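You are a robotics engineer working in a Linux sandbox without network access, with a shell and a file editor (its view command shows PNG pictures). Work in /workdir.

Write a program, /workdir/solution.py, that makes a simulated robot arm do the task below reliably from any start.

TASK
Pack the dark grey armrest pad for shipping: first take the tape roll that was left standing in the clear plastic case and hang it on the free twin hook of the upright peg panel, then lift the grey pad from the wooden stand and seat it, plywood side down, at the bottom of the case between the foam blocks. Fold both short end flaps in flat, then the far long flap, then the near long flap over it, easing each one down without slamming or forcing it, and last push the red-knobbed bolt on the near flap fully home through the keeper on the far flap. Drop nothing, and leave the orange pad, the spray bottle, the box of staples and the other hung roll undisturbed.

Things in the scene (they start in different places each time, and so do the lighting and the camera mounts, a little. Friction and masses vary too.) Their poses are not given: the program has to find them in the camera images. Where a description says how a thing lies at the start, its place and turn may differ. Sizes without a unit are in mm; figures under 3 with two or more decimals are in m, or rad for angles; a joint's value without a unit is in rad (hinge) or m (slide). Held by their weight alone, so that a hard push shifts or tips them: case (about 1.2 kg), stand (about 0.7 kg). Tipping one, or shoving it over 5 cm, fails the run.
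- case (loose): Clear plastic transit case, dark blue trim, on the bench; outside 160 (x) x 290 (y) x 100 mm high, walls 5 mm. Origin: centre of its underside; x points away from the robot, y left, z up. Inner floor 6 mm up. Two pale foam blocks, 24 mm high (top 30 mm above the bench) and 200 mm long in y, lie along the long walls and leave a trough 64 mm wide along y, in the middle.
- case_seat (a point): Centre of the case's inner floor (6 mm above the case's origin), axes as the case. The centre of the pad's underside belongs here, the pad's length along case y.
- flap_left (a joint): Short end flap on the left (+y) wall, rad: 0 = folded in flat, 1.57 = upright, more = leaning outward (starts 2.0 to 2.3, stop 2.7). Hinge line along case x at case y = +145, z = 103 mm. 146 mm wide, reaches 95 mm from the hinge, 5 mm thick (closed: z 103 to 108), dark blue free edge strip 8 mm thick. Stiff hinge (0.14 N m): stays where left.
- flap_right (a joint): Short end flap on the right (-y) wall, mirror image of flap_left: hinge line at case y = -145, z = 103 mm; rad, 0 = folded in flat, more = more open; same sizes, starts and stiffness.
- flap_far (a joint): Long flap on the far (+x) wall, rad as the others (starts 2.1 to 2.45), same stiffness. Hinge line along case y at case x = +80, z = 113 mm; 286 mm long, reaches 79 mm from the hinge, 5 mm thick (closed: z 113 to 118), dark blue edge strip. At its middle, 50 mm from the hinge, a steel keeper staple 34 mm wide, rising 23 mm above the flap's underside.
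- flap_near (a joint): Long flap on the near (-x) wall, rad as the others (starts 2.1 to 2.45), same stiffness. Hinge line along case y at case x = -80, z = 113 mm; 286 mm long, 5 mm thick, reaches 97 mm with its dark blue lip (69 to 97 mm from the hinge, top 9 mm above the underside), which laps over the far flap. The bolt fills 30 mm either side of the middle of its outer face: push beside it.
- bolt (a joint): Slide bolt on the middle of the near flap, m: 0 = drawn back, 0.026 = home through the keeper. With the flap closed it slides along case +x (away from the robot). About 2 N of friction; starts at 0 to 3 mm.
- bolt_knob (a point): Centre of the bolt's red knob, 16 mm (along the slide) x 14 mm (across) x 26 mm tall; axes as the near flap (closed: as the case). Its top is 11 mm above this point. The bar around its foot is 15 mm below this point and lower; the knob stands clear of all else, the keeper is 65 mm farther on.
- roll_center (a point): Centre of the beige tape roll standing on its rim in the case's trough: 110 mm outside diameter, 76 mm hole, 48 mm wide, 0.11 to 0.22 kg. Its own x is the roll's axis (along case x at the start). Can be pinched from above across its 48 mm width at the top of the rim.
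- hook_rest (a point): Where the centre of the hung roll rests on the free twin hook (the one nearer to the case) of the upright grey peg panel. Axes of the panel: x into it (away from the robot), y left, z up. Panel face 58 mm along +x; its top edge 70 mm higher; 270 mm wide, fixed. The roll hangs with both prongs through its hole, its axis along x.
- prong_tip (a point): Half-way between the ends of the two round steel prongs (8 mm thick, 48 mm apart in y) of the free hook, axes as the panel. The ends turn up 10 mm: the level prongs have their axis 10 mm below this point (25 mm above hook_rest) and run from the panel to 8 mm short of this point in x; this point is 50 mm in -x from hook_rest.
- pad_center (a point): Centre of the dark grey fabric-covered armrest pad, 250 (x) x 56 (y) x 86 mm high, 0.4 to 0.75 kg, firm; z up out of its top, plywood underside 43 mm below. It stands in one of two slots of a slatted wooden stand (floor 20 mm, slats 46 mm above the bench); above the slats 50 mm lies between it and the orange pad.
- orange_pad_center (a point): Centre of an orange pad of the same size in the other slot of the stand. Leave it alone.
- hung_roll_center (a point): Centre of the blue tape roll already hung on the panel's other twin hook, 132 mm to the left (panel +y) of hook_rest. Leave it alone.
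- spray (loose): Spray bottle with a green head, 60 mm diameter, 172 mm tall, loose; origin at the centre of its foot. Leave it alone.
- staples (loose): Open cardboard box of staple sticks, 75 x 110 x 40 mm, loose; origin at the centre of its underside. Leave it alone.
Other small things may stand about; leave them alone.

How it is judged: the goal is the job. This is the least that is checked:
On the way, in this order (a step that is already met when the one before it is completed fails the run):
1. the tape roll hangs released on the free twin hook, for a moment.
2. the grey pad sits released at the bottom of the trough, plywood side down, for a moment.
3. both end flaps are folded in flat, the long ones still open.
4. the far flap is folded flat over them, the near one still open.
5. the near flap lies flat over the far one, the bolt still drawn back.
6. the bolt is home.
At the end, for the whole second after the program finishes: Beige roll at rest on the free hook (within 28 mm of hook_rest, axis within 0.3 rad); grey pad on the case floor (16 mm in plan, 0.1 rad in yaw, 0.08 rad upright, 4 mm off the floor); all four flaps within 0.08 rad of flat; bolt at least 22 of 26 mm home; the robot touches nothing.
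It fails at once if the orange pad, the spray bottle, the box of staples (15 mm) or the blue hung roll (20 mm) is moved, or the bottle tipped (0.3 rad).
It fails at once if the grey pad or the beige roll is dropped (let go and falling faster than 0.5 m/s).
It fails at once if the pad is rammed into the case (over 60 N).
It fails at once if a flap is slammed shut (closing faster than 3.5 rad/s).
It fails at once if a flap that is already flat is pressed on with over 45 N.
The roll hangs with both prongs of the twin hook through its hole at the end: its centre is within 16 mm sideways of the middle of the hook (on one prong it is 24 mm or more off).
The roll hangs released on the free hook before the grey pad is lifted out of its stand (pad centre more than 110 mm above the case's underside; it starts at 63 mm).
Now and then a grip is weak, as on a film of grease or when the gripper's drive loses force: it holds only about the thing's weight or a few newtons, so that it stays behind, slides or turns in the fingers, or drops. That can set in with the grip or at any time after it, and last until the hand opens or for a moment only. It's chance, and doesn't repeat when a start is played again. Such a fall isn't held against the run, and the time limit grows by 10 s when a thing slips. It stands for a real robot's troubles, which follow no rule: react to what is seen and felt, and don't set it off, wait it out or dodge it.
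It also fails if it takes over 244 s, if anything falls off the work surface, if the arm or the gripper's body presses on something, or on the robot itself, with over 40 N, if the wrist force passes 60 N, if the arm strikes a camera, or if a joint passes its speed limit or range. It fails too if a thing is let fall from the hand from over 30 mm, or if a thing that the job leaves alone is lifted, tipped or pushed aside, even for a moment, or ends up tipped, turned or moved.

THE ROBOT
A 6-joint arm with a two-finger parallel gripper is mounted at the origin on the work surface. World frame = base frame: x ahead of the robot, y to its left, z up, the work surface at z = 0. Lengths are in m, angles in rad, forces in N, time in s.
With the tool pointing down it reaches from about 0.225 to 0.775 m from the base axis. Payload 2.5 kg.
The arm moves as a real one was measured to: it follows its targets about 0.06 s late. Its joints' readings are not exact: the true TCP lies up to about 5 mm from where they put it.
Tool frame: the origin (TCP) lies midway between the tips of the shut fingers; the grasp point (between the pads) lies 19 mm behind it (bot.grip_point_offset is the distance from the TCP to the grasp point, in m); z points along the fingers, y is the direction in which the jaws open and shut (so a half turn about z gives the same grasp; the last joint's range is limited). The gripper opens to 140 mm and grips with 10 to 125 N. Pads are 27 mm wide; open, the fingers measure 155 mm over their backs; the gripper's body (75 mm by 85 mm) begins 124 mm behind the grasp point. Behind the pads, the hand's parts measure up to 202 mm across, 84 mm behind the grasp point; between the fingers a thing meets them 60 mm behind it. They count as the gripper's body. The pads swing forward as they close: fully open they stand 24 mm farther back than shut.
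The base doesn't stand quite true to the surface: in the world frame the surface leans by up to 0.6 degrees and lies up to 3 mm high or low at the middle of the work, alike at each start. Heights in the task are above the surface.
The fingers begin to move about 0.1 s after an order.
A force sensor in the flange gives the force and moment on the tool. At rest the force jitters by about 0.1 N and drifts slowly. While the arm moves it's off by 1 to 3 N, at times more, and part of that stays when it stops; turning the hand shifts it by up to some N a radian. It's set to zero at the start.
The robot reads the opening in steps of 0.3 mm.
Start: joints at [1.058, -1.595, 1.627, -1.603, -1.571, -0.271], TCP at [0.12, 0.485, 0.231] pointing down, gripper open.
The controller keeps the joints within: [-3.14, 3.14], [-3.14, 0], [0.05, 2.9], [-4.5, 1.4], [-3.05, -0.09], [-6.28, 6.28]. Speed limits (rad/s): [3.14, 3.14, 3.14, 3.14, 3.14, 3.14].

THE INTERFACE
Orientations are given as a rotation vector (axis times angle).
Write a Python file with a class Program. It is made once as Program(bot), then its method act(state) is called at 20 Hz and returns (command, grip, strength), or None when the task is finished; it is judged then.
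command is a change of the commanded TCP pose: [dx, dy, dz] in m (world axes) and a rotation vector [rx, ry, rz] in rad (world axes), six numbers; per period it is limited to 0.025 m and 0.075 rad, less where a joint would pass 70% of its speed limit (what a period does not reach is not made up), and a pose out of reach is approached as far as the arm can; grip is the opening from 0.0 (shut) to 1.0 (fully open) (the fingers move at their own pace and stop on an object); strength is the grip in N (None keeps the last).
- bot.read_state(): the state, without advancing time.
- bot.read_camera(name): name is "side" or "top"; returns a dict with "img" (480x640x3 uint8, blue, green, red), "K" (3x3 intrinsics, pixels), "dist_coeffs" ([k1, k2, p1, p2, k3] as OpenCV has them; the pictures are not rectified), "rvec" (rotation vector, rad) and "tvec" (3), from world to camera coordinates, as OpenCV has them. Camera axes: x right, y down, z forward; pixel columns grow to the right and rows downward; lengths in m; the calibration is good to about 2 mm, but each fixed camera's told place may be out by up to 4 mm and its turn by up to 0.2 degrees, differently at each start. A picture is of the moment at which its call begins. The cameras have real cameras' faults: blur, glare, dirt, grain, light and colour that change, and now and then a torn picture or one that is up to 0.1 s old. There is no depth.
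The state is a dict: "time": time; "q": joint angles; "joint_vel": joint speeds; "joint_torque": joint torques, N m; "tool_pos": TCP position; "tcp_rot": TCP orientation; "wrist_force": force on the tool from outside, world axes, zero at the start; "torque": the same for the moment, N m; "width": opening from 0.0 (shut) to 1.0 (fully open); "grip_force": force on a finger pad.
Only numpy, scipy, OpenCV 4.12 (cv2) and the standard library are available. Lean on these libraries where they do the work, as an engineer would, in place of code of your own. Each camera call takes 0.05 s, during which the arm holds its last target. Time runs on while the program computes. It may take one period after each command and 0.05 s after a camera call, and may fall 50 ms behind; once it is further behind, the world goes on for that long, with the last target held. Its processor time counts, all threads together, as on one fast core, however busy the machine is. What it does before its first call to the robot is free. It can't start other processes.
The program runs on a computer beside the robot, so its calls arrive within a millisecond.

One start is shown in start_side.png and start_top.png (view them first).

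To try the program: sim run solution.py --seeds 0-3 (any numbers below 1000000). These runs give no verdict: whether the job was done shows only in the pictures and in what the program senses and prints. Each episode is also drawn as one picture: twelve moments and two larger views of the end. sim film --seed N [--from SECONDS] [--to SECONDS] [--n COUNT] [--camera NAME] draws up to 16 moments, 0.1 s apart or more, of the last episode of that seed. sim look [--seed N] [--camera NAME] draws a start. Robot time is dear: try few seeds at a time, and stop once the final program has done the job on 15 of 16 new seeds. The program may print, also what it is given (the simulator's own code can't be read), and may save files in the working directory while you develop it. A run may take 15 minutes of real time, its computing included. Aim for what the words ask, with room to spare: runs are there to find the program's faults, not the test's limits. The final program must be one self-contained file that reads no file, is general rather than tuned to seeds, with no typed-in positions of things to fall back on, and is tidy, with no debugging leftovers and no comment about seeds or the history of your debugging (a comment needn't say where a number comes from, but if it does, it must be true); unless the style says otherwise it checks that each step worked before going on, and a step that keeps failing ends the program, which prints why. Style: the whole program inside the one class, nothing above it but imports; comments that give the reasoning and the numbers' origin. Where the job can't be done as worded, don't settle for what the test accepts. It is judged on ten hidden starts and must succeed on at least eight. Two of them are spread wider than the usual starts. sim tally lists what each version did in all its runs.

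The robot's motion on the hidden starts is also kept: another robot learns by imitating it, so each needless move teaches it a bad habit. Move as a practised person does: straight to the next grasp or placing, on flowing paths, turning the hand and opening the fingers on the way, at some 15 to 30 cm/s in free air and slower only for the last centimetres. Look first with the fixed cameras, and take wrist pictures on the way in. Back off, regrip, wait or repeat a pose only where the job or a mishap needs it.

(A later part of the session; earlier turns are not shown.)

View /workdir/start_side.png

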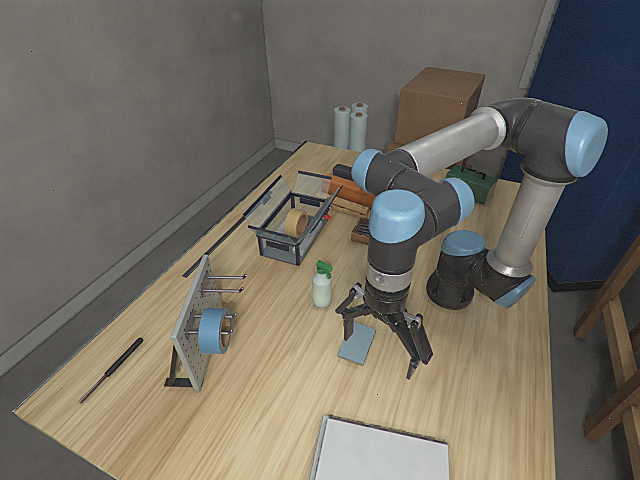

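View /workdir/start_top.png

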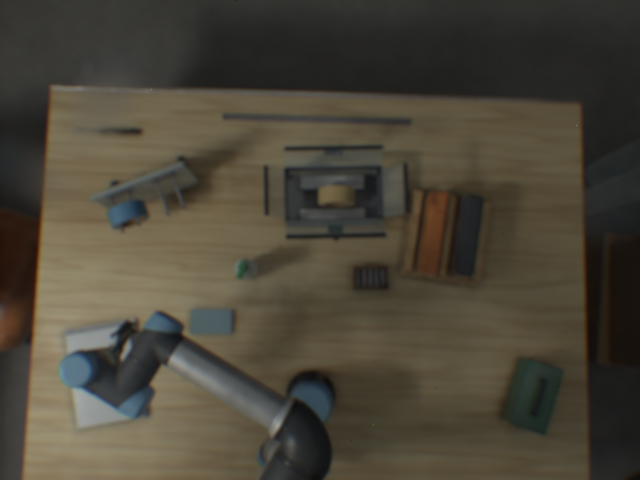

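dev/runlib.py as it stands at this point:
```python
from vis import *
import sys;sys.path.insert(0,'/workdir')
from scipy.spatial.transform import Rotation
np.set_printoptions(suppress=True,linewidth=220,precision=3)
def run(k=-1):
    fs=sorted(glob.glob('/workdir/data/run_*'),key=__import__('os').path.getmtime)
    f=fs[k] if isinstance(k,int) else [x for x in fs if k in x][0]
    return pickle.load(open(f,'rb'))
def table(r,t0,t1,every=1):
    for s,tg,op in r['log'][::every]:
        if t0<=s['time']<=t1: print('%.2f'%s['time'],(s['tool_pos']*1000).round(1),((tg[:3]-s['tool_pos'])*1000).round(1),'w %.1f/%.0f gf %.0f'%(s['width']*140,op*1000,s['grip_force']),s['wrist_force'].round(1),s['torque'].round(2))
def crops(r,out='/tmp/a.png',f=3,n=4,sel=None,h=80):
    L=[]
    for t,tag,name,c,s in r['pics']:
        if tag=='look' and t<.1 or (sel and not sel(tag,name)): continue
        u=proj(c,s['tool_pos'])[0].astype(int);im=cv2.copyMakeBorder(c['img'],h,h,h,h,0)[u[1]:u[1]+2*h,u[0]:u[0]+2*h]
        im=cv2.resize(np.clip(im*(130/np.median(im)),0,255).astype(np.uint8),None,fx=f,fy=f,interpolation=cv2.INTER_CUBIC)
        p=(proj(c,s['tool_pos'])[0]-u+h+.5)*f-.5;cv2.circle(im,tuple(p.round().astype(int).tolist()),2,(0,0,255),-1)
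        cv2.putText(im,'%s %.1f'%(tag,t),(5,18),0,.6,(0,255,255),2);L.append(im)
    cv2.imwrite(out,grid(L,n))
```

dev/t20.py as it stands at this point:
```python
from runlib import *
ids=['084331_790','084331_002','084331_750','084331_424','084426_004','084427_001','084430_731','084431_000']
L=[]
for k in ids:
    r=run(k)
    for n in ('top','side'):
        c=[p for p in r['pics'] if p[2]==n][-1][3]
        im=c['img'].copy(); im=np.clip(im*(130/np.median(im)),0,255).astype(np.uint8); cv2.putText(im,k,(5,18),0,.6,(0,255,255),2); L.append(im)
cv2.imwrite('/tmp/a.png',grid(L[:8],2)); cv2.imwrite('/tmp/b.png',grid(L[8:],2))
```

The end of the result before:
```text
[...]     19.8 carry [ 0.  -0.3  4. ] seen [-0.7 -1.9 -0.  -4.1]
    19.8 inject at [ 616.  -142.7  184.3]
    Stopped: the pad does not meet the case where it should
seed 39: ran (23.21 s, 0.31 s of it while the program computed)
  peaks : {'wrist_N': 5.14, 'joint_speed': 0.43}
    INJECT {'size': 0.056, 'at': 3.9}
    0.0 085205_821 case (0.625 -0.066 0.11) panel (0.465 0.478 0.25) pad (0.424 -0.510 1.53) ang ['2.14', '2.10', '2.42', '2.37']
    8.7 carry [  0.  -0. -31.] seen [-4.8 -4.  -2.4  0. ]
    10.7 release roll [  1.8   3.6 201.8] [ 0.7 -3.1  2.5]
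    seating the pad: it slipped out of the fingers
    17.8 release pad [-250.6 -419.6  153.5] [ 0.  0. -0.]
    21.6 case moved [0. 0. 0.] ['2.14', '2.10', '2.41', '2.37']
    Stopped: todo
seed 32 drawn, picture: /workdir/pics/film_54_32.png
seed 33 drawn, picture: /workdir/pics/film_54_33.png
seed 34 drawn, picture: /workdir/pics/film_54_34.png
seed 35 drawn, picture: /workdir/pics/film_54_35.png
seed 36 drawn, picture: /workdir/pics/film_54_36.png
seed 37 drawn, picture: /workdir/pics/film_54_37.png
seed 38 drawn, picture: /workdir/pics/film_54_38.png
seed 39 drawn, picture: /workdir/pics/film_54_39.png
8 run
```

```bash
cd /workdir/dev && cat > t20.py <<'E'
from runlib import *
ids=['085052_844','085052_800','085052_821','085157_874','085201_825','085202_090','085205_821','085052_307']
L=[]
for k in ids:
    r=run(k)
    for n,b in (('top',(200,90,320,220)),('side',(170,110,290,200))):
        c=[p for p in r['pics'] if p[2]==n][-1][3]
        im=c['img'].copy(); im=np.clip(im*(130/np.median(im)),0,255).astype(np.uint8); im=cv2.resize(im[b[1]:b[1]+b[3],b[0]:b[0]+b[2]],(480,330),interpolation=cv2.INTER_CUBIC); cv2.putText(im,k,(5,18),0,.6,(0,255,255),2); L.append(im)
cv2.imwrite('/tmp/a.png',grid(L,4))
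table(run('085052_307'),4.4,5.4)
table(run('085205_821'),17,17.9)
table(run('085202_090'),19.7,21.5)
E
python3 t20.py
```

View /tmp/a.png

```text
4.43 [617.  -49.4  92.7] [-0.  0. -0.] w 64.1/53 gf 0 [-0.4 -0.7  0.4] [-0.02  0.03  0.  ]
4.48 [617.  -49.4  92.7] [-0. -0. -0.] w 60.6/50 gf 0 [-0.1 -0.8  0.3] [-0.02  0.01 -0.01]
4.53 [617.  -49.4  92.7] [-0.  0. -0.] w 57.3/46 gf 0 [-0.3 -0.6  0.6] [-0.02  0.   -0.01]
4.58 [617.1 -49.4  92.8] [ 1.9 -0.1 -0.1] w 53.7/43 gf 0 [ 0.6 -1.3  1.5] [-0.03 -0.26 -0.01]
4.63 [617.4 -49.3  92.8] [ 3.1 -0.3 -0.1] w 50.1/39 gf 0 [-0.8 -0.7  0.4] [-0.01 -0.05 -0.01]
4.68 [618.7 -49.4  92.9] [ 1.8 -0.1 -0.2] w 47.4/0 gf 20 [-2.8  0.1  4.1] [ 0.13  1.28 -0.  ]
4.73 [619.9 -49.5  93. ] [ 0.6 -0.  -0.2] w 46.9/0 gf 29 [-2.9  0.1  4.6] [ 0.15  1.44 -0.01]
4.78 [620.3 -49.6  93. ] [0.2 0.  0.9] w 46.9/0 gf 29 [-3.9 -0.1  5.8] [ 0.16  1.61 -0.01]
4.88 [620.5 -49.5  93. ] [-0.  -0.   4.2] w 46.6/0 gf 30 [ 0.  -1.  -1.7] [-0.09 -0.27 -0.02]
4.93 [620.3 -49.5  93.9] [ 0.2 -0.1  9. ] w 47.7/0 gf 8 [-0.9 -0.7 -2.3] [-0.02  0.   -0.  ]
4.98 [620.2 -49.5  96.8] [ 0.3 -0.1 13.9] w 47.7/0 gf 6 [-0.7  0.1 -1.6] [-0.02 -0.05  0.01]
5.03 [620.1 -49.4 102. ] [ 0.3 -0.1 18.8] w 47.7/0 gf 5 [-0.1 -1.2 -0.9] [-0.02  0.01 -0.  ]
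5.08 [620.1 -49.5 109.6] [ 0.4 -0.1 23.6] w 47.7/0 gf 4 [ 0.4  0.8 -2.1] [-0.01  0.12 -0.01]
5.13 [620.1 -49.5 119.4] [ 0.3 -0.1 27.7] w 43.8/0 gf 0 [ 1.2  0.7 -2.2] [-0.03 -0.    0.01]
5.18 [620.2 -49.5 131.4] [ 0.2 -0.1 26.2] w 23.6/0 gf 0 [-0.4  0.5 -2.9] [-0.01  0.03 -0.  ]
5.23 [620.5 -49.6 144.7] [-0.   0.  19.9] w 3.8/0 gf 0 [-0.2 -0.2 -0. ] [-0.01  0.02  0.01]
5.28 [620.8 -49.6 156. ] [-0.4  0.1 12.1] w 0.0/0 gf 0 [-0.4 -0.4  1.1] [-0.02  0.01 -0.01]
5.33 [621.  -49.7 163.8] [-0.5  0.1  4.3] w 0.0/70 gf 0 [ 0.6 -0.3  2.3] [-0.02  0.01  0.01]
5.38 [621.  -49.7 167.8] [-0.5  0.1  0.3] w 0.0/70 gf 0 [-1.3  0.   1.4] [-0.01  0.03 -0.  ]
17.01 [ 422.7 -512.9   56.6] [-0.1  1.4 -0.2] w 55.3/0 gf 27 [-1.  -1.1  1.3] [-0.62 -0.15  0.  ]
17.06 [ 422.7 -512.2   56.6] [-0.   0.7 -0.2] w 55.3/0 gf 30 [-1.8 -1.1  0.1] [-0.66 -0.01 -0.  ]
17.11 [ 422.7 -511.8   56.6] [-0.   0.3  0.9] w 55.3/0 gf 30 [-2.  -1.1  0.1] [-0.63  0.   -0.02]
17.21 [ 422.7 -511.6   56.7] [0.  0.2 4.1] w 55.3/0 gf 31 [-2.  -0.8 -2.7] [-0.39 -0.   -0.02]
17.26 [ 422.5 -511.3   57.4] [ 0.2 -0.2  8.9] w 55.3/0 gf 31 [-1.9 -1.2 -5. ] [-0.17 -0.02  0.01]
17.31 [ 422.4 -511.1   60.1] [ 0.3 -0.4 13.9] w 55.3/0 gf 30 [-1.2 -0.7 -4.9] [-0.18  0.03 -0.02]
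17.36 [ 422.4 -511.1   65.2] [ 0.3 -0.4 18.7] w 55.3/0 gf 30 [-2.2  0.8 -4.5] [-0.22  0.02 -0.01]
17.41 [ 422.4 -511.1   72.6] [ 0.3 -0.4 23.4] w 55.1/0 gf 30 [-1.9 -0.7 -5.9] [-0.22  0.03  0.  ]
17.46 [ 422.4 -511.1   82.2] [ 0.3 -0.4 27.5] w 54.8/0 gf 30 [-3.1 -0.7 -5.5] [-0.2   0.01 -0.02]
17.51 [ 422.4 -511.1   93.9] [ 0.2 -0.4 29.6] w 54.3/0 gf 30 [-3.1 -0.1 -4.6] [ 0.01  0.03 -0.  ]
17.56 [ 422.5 -511.2  107.3] [ 0.2 -0.3 30.1] w 48.2/0 gf 0 [-3.   0.9 -1.7] [-0.   -0.04 -0.01]
17.61 [ 422.7 -511.4  121.5] [ 0.  -0.  26.2] w 28.2/0 gf 0 [-1.4  0.2 -1. ] [-0.01  0.   -0.01]
17.66 [ 422.8 -511.6  135.2] [-0.1  0.2 19.5] w 7.9/0 gf 0 [-1.4 -1.1  1.7] [-0.01  0.02 -0.01]
17.71 [ 422.9 -511.8  146.4] [-0.2  0.4 11.8] w 0.3/0 gf 0 [-0.6  0.   1.4] [-0.02  0.02 -0.02]
17.76 [ 422.9 -511.9  154. ] [-0.3  0.4  4.2] w 0.0/70 gf 0 [-0.9 -1.1  1.4] [-0.01 -0.    0.  ]
17.81 [ 422.9 -511.9  157.9] [-0.3  0.4  0.2] w 0.0/70 gf 0 [-0.8 -1.2  2.2] [-0.01  0.03  0.01]
17.86 [ 422.9 -511.8  158.8] [-0.2  0.3 -0.6] w 0.0/70 gf 0 [-1.2 -0.6  0.2] [-0.01  0.02  0.01]
19.73 [ 615.9 -142.6  189.5] [ 0.6 -0.3 -4.5] w 55.3/0 gf 31 [ 1.3 -0.9 -7.1] [-0.06 -0.04  0.04]
19.77 [ 615.9 -142.6  185.8] [ 0.6 -0.3 -0.8] w 55.3/0 gf 31 [ 0.4 -1.8 -6.3] [-0.1  -0.01  0.01]
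19.82 [ 616.  -142.7  184.3] [ 0.5 -0.2 -0.5] w 55.3/0 gf 31 [ 1.  -0.7 -6.2] [-0.1  -0.06  0.03]
19.93 [ 616.2 -142.8  184.1] [ 0.3 -0.1 -3.6] w 55.3/0 gf 31 [ 0.7  0.1 -4.5] [-0.07 -0.04  0.02]
19.98 [ 616.3 -142.8  183.1] [ 0.2 -0.1 -8.2] w 55.3/0 gf 31 [ 0.7 -0.4 -4.2] [-0.09 -0.04  0.03]
20.02 [ 616.6 -143.   180.5] [0. 0. 0.] w 57.8/0 gf 0 [ 0.  -0.3  1.2] [-0.04 -0.14 -0.03]
20.07 [ 616.4 -142.8  177.1] [ 0.2 -0.1  3.4] w 58.1/0 gf 0 [-0.5 -0.1 -3.5] [-0.04 -0.    0.01]
```

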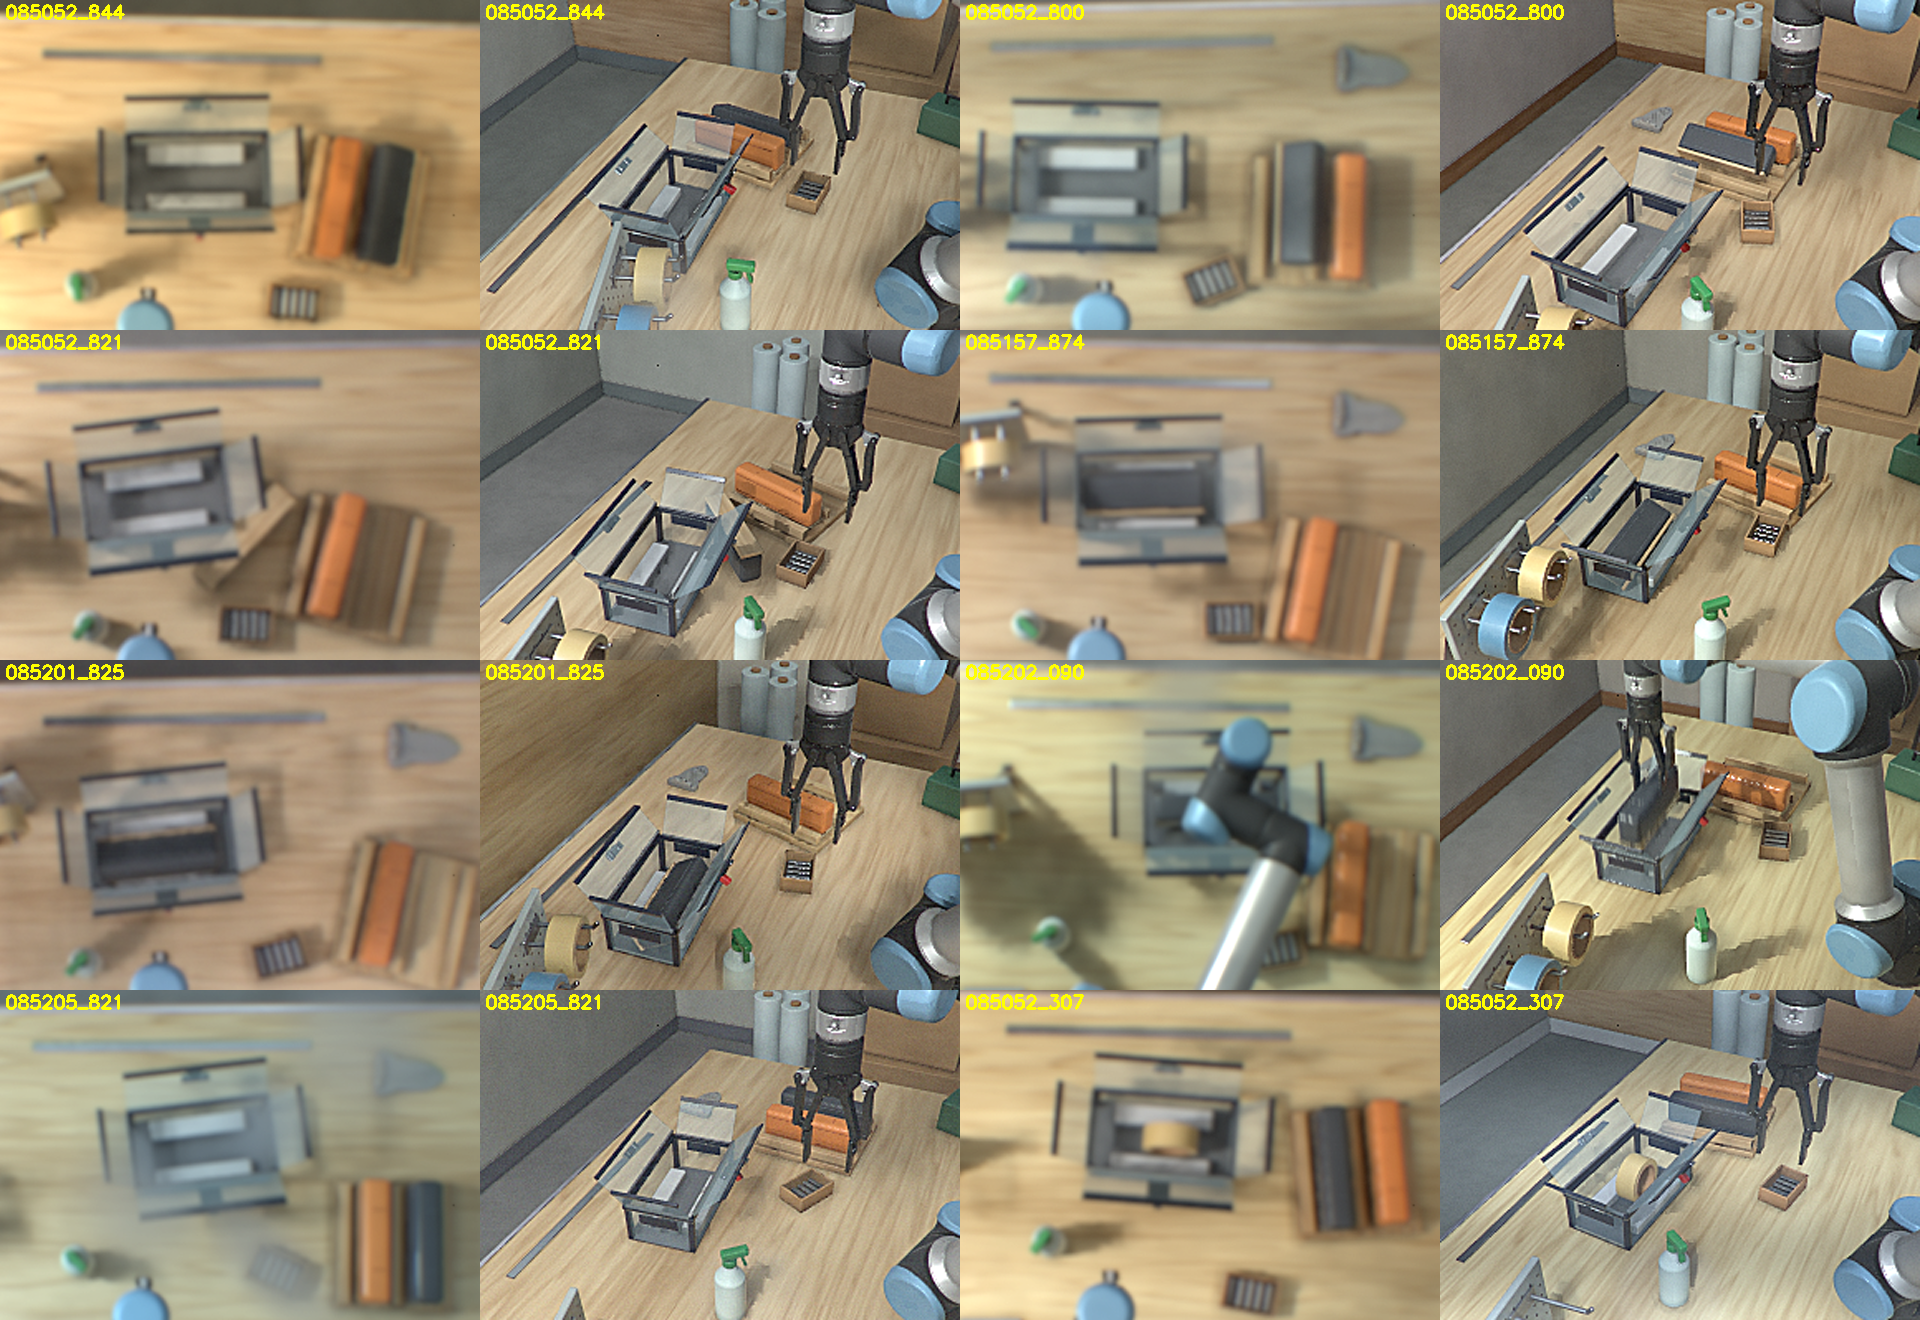

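```bash
cd /workdir/dev && cat > off.py <<'E'
from runlib import *
import importlib, solution, time
def setup(k,P=solution.Program):
    r=run(k); p=P(None)
    for a,b in r['scenes'][0].items(): setattr(p,a,dict(b) if a=='angles' else b.copy())
    g=lambda tag,n,c:[x[3] for x in r['pics'] if x[1]==tag and x[2]==n][-c:]
    p.first_top,p.first_side=p.View(g('look','top',3)),p.View(g('look','side',2))
    top,side=p.View(g('later','top',3)),p.View(g('later','side',2))
    lost=[s['tool_pos'] for s,_,_ in r['log'] if s['grip_force']>10][-1]
    return r,p,top,side,lost
ROLLS=['084331_790','084331_002','084331_750','084331_424','084426_004','084427_001','084430_731','084431_000','085052_307']
PADS=['085052_844','085052_800','085052_821','085157_874','085201_825','085205_821','084725_710']
def show(v,edges,ctr,h=60,f=4):
    u=v.project(ctr).astype(int); x,y=int(np.clip(u[0]-h,0,640-2*h)),int(np.clip(u[1]-h,0,480-2*h))
    return draw(v,[(edges,(0,0,255))],(x,y,2*h,2*h),f)
E
cat > t22.py <<'E'
from off import *
L=[]
for k in ROLLS[:8]:
    r,p,top,side,lost=setup(k); print(top.eye,side.eye,lost)
    ims=[]
    for a,b in ((top,p.first_top),(side,p.first_side)):
        d=a.colour-b.colour; d=d-cv2.blur(d,(61,61)); d=np.linalg.norm(d,axis=-1)
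        ims.append(cv2.cvtColor(np.clip(d*600,0,255).astype(np.uint8)[80:420,80:460],cv2.COLOR_GRAY2BGR))
    L+=ims
cv2.imwrite('/tmp/a.png',grid(L,4))
E
python3 t22.py
```

View /tmp/a.png

```text
[0.228 0.032 1.897] [0.067 0.927 0.925] [ 0.616 -0.081  0.199]
[ 0.213 -0.002  1.913] [0.061 0.917 0.949] [ 0.568 -0.067  0.295]
[0.243 0.026 1.914] [0.042 0.933 0.941] [0.55  0.021 0.31 ]
[0.215 0.028 1.91 ] [0.037 0.916 0.915] [0.492 0.321 0.31 ]
[0.238 0.005 1.912] [0.035 0.918 0.936] [0.483 0.266 0.266]
[ 0.24  -0.003  1.886] [0.061 0.911 0.922] [0.506 0.318 0.247]
[ 0.22  -0.005  1.884] [0.073 0.933 0.919] [0.588 0.202 0.309]
[0.216 0.026 1.908] [0.043 0.915 0.952] [0.516 0.295 0.237]
```

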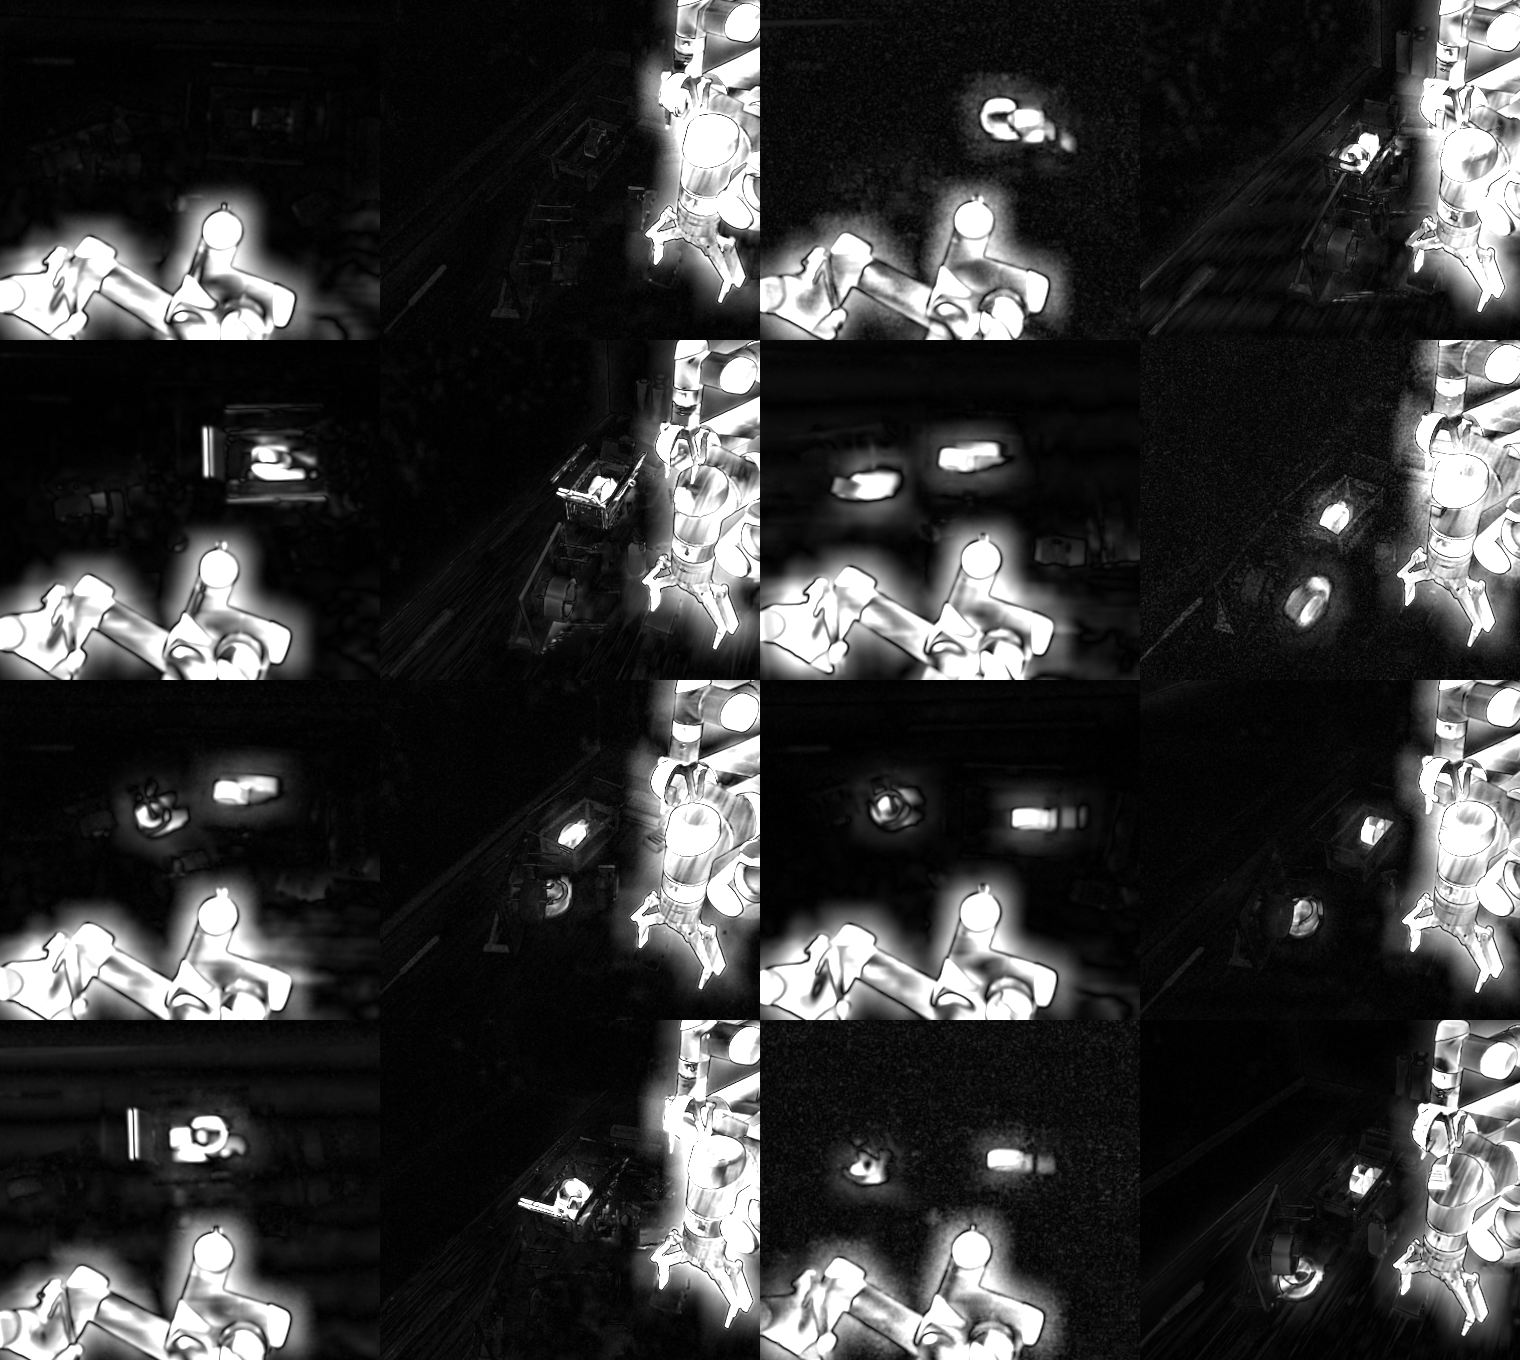

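```bash
cd /workdir/dev && cat > t23.py <<'E'
from off import *
class P(solution.Program):
    def roll_edges(self, view, pose):
        face = np.sign(self.local(pose, view.eye)[0])
        turn = self.lines((0, 2 * np.pi, 12))
        return np.r_[self.outline(view, pose, self.roll_shape), np.c_[0.024 * face + 0 * turn, 0.038 * np.cos(turn), 0.038 * np.sin(turn)]]
    def fit_fallen(self, views, measure, starts, spread):
        shift = (self.case_side - self.case_top) * (1, 1, 0, 0, 0, 0)
        def score(poses):
            return measure(views[0], poses) + measure(views[1], poses + shift)
        rough = np.array([self.sweep(score, s, (0, 0.025, 0.005), (1, 0.025, 0.005)) for s in starts])
        rough = sorted(rough, key=lambda p: -score(p[None])[0])[:6]
        fine = [self.climb(score, p, spread,60,10) for p in rough]
        self.dbg=sorted([round(float(score(p[None])[0]),1) for p in fine])[::-1]
        return max(fine, key=lambda p: score(p[None])[0])
    def refind_roll(self, top, side):
        spot = abs(self.local(self.case_top, self.plan.reshape(-1, 3))).reshape(self.plan.shape)
        inside, outside = np.all(spot[..., :2] < (0.04, 0.1), axis=-1), np.any(spot[..., :2] > (0.13, 0.19), axis=-1)
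        now, first = (-cv2.blur(self.plan_view(v, v.blue, 0.07), (9, 9)) for v in (top, self.first_top))
        print('  beige',now[inside].max(),first[inside].max(),first[inside].min(),np.median(now[inside]),'hangs',self.roll_hangs(side))
        if now[inside].max() > (first[inside].max() + first[inside].min()) / 2:
            spot, floors, old = self.peak([now], [0], inside), (0.012, 0.03), 0
        else:
            change = [cv2.blur(self.plan_view(a, np.linalg.norm(a.colour - b.colour, axis=-1), 0.04).clip(max=0.25), (11, 11))
                      for a, b in ((top, self.first_top), (side, self.first_side))]
            spot, floors, old = self.peak([np.prod(change, axis=0)], [0], outside & self.reach & (self.plan[...,0]>0.36)), (0,), 0.7
        self.spot=spot
        def measure(view, poses):
            edges = self.place(poses, self.roll_edges(view, poses.mean(axis=0)))
            return view.step(edges) - old * (self.first_top if view.overhead else self.first_side).step(edges)
        turns = [(yaw, tilt) for tilt, n in ((0, 16), (0.4, 12), (0.8, 10), (1.2, 6), (1.56, 1)) for yaw in np.arange(n) * 2 * np.pi / n]
        starts = [spot + (0, 0, floor + 0.055 * np.cos(tilt) + 0.024 * np.sin(tilt), yaw, tilt, 0) for yaw, tilt in turns for floor in floors]
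        return self.fit_fallen((top, side), measure, starts, [0.003, 0.003, 0.004, 0.12, 0.1, 0])
L=[]
for k in ROLLS:
    r,p,top,side,lost=setup(k,P); t=time.process_time(); q=p.refind_roll(top,side); print(k,q,(q-p.spot)[:2]*1000,p.dbg,'%.2f s'%(time.process_time()-t))
    sh=(p.case_side-p.case_top)*(1,1,0,0,0,0)
    L+=[show(top,p.place(q,p.roll_edges(top,q)),q[:3],40,4),show(side,p.place(q+sh,p.roll_edges(side,q+sh)),q[:3],40,4)]
cv2.imwrite('/tmp/a.png',grid(L,6))
E
python3 t23.py
```

View /tmp/a.png

```text
  beige 0.079286814 0.064641476 -0.41335043 -0.19573045 hangs False
084331_790 [ 0.607 -0.069  0.067 -0.055  0.038  0.   ] [ 0.652 11.286] [160.4, 160.3, 159.4, 159.3, 151.7, 151.2] 1.62 s
  beige 0.0929331 0.11253305 -0.28513348 -0.06593441 hangs False
084331_002 [ 0.596 -0.005  0.063  6.049  0.947  0.   ] [ 14.235 -13.472] [188.6, 188.6, 185.9, 185.9, 185.2, 183.8] 1.54 s
  beige 0.19794956 0.06793966 -0.33327436 -0.1193055 hangs False
084331_750 [ 0.586 -0.087  0.066  2.992  0.715  0.   ] [3.689 0.622] [166.3, 151.3, 150.5, 150.2, 150.2, 148.1] 1.79 s
  beige -0.33231932 0.09357525 -0.3631065 -0.35137418 hangs False
084331_424 [ 0.489  0.438  0.054  5.946 -0.027  0.   ] [-13.305  30.052] [74.0, 73.7, 73.4, 73.3, 69.6, 65.3] 1.35 s
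  beige -0.34714767 0.063516505 -0.38850778 -0.36739942 hangs False
084426_004 [0.569 0.29  0.029 0.134 1.57  0.   ] [19.049 26.169] [82.9, 82.8, 72.3, 72.2, 67.6, 66.4] 1.03 s
  beige -0.26892394 0.08503176 -0.31442875 -0.293321 hangs False
084427_001 [0.59  0.352 0.029 0.024 1.517 0.   ] [15.759  0.002] [84.0, 81.2, 80.1, 78.4, 75.0, 70.7] 1.11 s
  beige -0.03124746 0.07593769 -0.35918692 -0.14937392 hangs False
084430_731 [0.638 0.087 0.059 0.185 1.09  0.   ] [24.009 22.524] [197.8, 197.6, 196.7, 192.1, 186.7, 181.0] 2.73 s
  beige -0.25512835 0.088391535 -0.30424485 -0.2756671 hangs False
084431_000 [ 0.546  0.418  0.03  -0.089  1.576  0.   ] [28.191 18.197] [84.3, 78.2, 75.8, 73.1, 72.2, 69.8] 1.03 s
  beige 0.09039703 0.072255895 -0.38447276 -0.16306524 hangs False
085052_307 [ 0.615 -0.047  0.068 -0.041  0.026  0.   ] [1.114 9.127] [152.9, 152.9, 152.6, 141.7, 141.5, 139.0] 1.52 s
```

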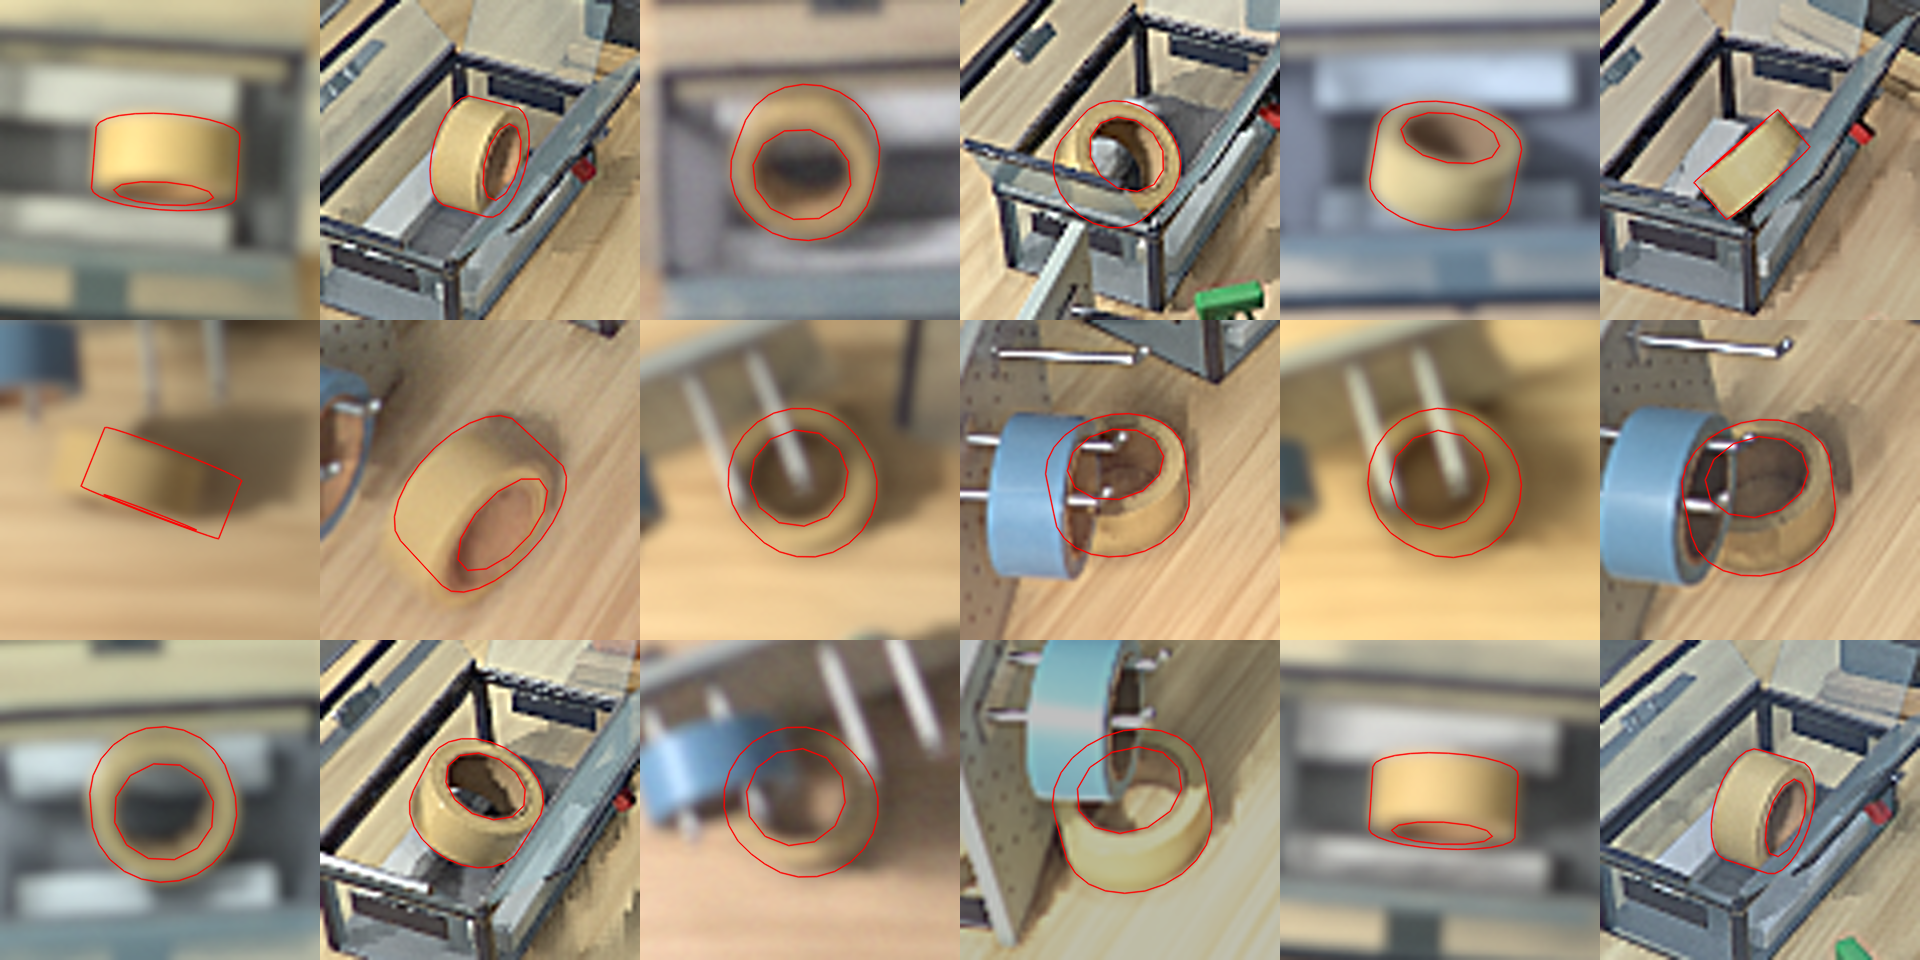

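```bash
cd /workdir/dev && cat > t24.py <<'E'
from off import *
exec(open('t23.py').read().split('L=[]')[0])
class Q(P):
    def refind_pad(self, top, side):
        def measure(view, poses):
            edges = self.place(poses, self.outline(view, poses.mean(axis=0), self.pad_shape))
            return view.step(edges) + 0.5*view.darker(edges) if view.overhead else view.step(edges)
        seat = self.within(self.case_top, 0, 0, 0.049)
        dark = lambda v: v.at(v.light, self.place(seat, self.pad_shape * 0.8)).mean()
        e=self.place(self.pad, self.outline(top,self.pad,self.pad_shape))
        print('  dark',dark(top),dark(self.first_top),'same',top.step(e)/self.first_top.step(e))
        spot = seat if dark(top) < 0.8 * dark(self.first_top) else self.pad
        self.spot=spot
        starts = [spot + (0, 0, z, yaw, tilt, 0) for tilt in np.arange(-1.5, 1.6, 0.3) for z in (0, 0.018) for yaw in (-0.06,0,0.06)]
        q=self.fit_fallen((top, side), measure, starts, [0.003, 0.003, 0.004, 0.02, 0.1, 0.03])
        e=self.place(q, self.outline(top,q,self.pad_shape)); print('  ',top.step(e),top.darker(e),top.bluer(e))
        return q
L=[]
for k in PADS:
    r,p,top,side,lost=setup(k,Q); t=time.process_time(); q=p.refind_pad(top,side); print(k,q,(q-p.spot)*1000,p.dbg,'%.2f s'%(time.process_time()-t))
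    sh=(p.case_side-p.case_top)*(1,1,0,0,0,0)
    L+=[show(top,p.place(q,p.outline(top,q,p.pad_shape)),q[:3],53,3),show(side,p.place(q+sh,p.outline(side,q+sh,p.pad_shape)),q[:3],53,3)]
cv2.imwrite('/tmp/a.png',grid(L,6))
E
python3 t24.py
```

View /tmp/a.png

```text
  dark 0.50018036 0.6237139 same 0.812937
   92.015396 69.200836 116.54416
085052_844 [ 0.539 -0.424  0.057  1.412  1.439  0.017] [   9.346   11.57    -4.325   11.665 1439.486   16.63 ] [188.8, 188.4, 187.7, 187.3, 184.7, 174.2] 1.29 s
  dark 0.6557095 0.8722226 same 0.58111143
   88.13644 72.37449 8.1010065
085052_800 [ 0.548  0.086  0.07  -0.064 -0.027 -0.031] [ -3.33  -17.684  19.441 -22.803 -27.257 -31.078] [202.2, 202.1, 201.4, 198.7, 190.0, 188.3] 1.15 s
  dark 0.6243436 0.55416495 same 0.6514325
   76.80468 47.720127 7.8901544
085052_821 [ 0.454 -0.386  0.095  1.311  1.052 -0.034] [   0.295   11.474   33.83    -1.705 1052.106  -33.703] [159.2, 142.2, 141.9, 141.6, 140.1, 139.6] 1.83 s
  dark 0.5462035 0.568838 same 0.7689094
   69.13069 37.315002 35.726612
085157_874 [ 0.422 -0.441  0.058  1.356  0.995  0.002] [ 19.59   26.568  -3.092 -10.87  995.179   2.129] [142.5, 142.4, 141.9, 141.1, 137.0, 135.2] 1.54 s
  dark 0.4024911 0.5342182 same 0.72488487
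   84.99361 60.848972 29.268406
085201_825 [0.547 0.072 0.073 0.107 1.118 0.006] [ -27.945   24.504   22.303   -1.721 1117.512    6.181] [198.8, 198.1, 198.0, 196.9, 196.6, 189.4] 1.17 s
  dark 0.65517205 0.5879583 same 1.0084238
   82.38982 57.006493 62.998806
085205_821 [ 0.423 -0.5    0.068  1.537 -1.169 -0.006] [   -0.305     9.765     7.763     2.415 -1169.209    -5.689] [169.9, 169.3, 168.1, 165.8, 164.5, 163.6] 1.12 s
  dark 0.54675573 0.59292424 same 1.0221246
   90.994156 76.823784 44.82363
084725_710 [ 0.493 -0.469  0.067  1.379 -1.162  0.003] [    2.991     7.098     6.259     6.533 -1162.406     2.685] [206.5, 205.8, 205.8, 205.3, 205.3, 204.4] 1.08 s
```

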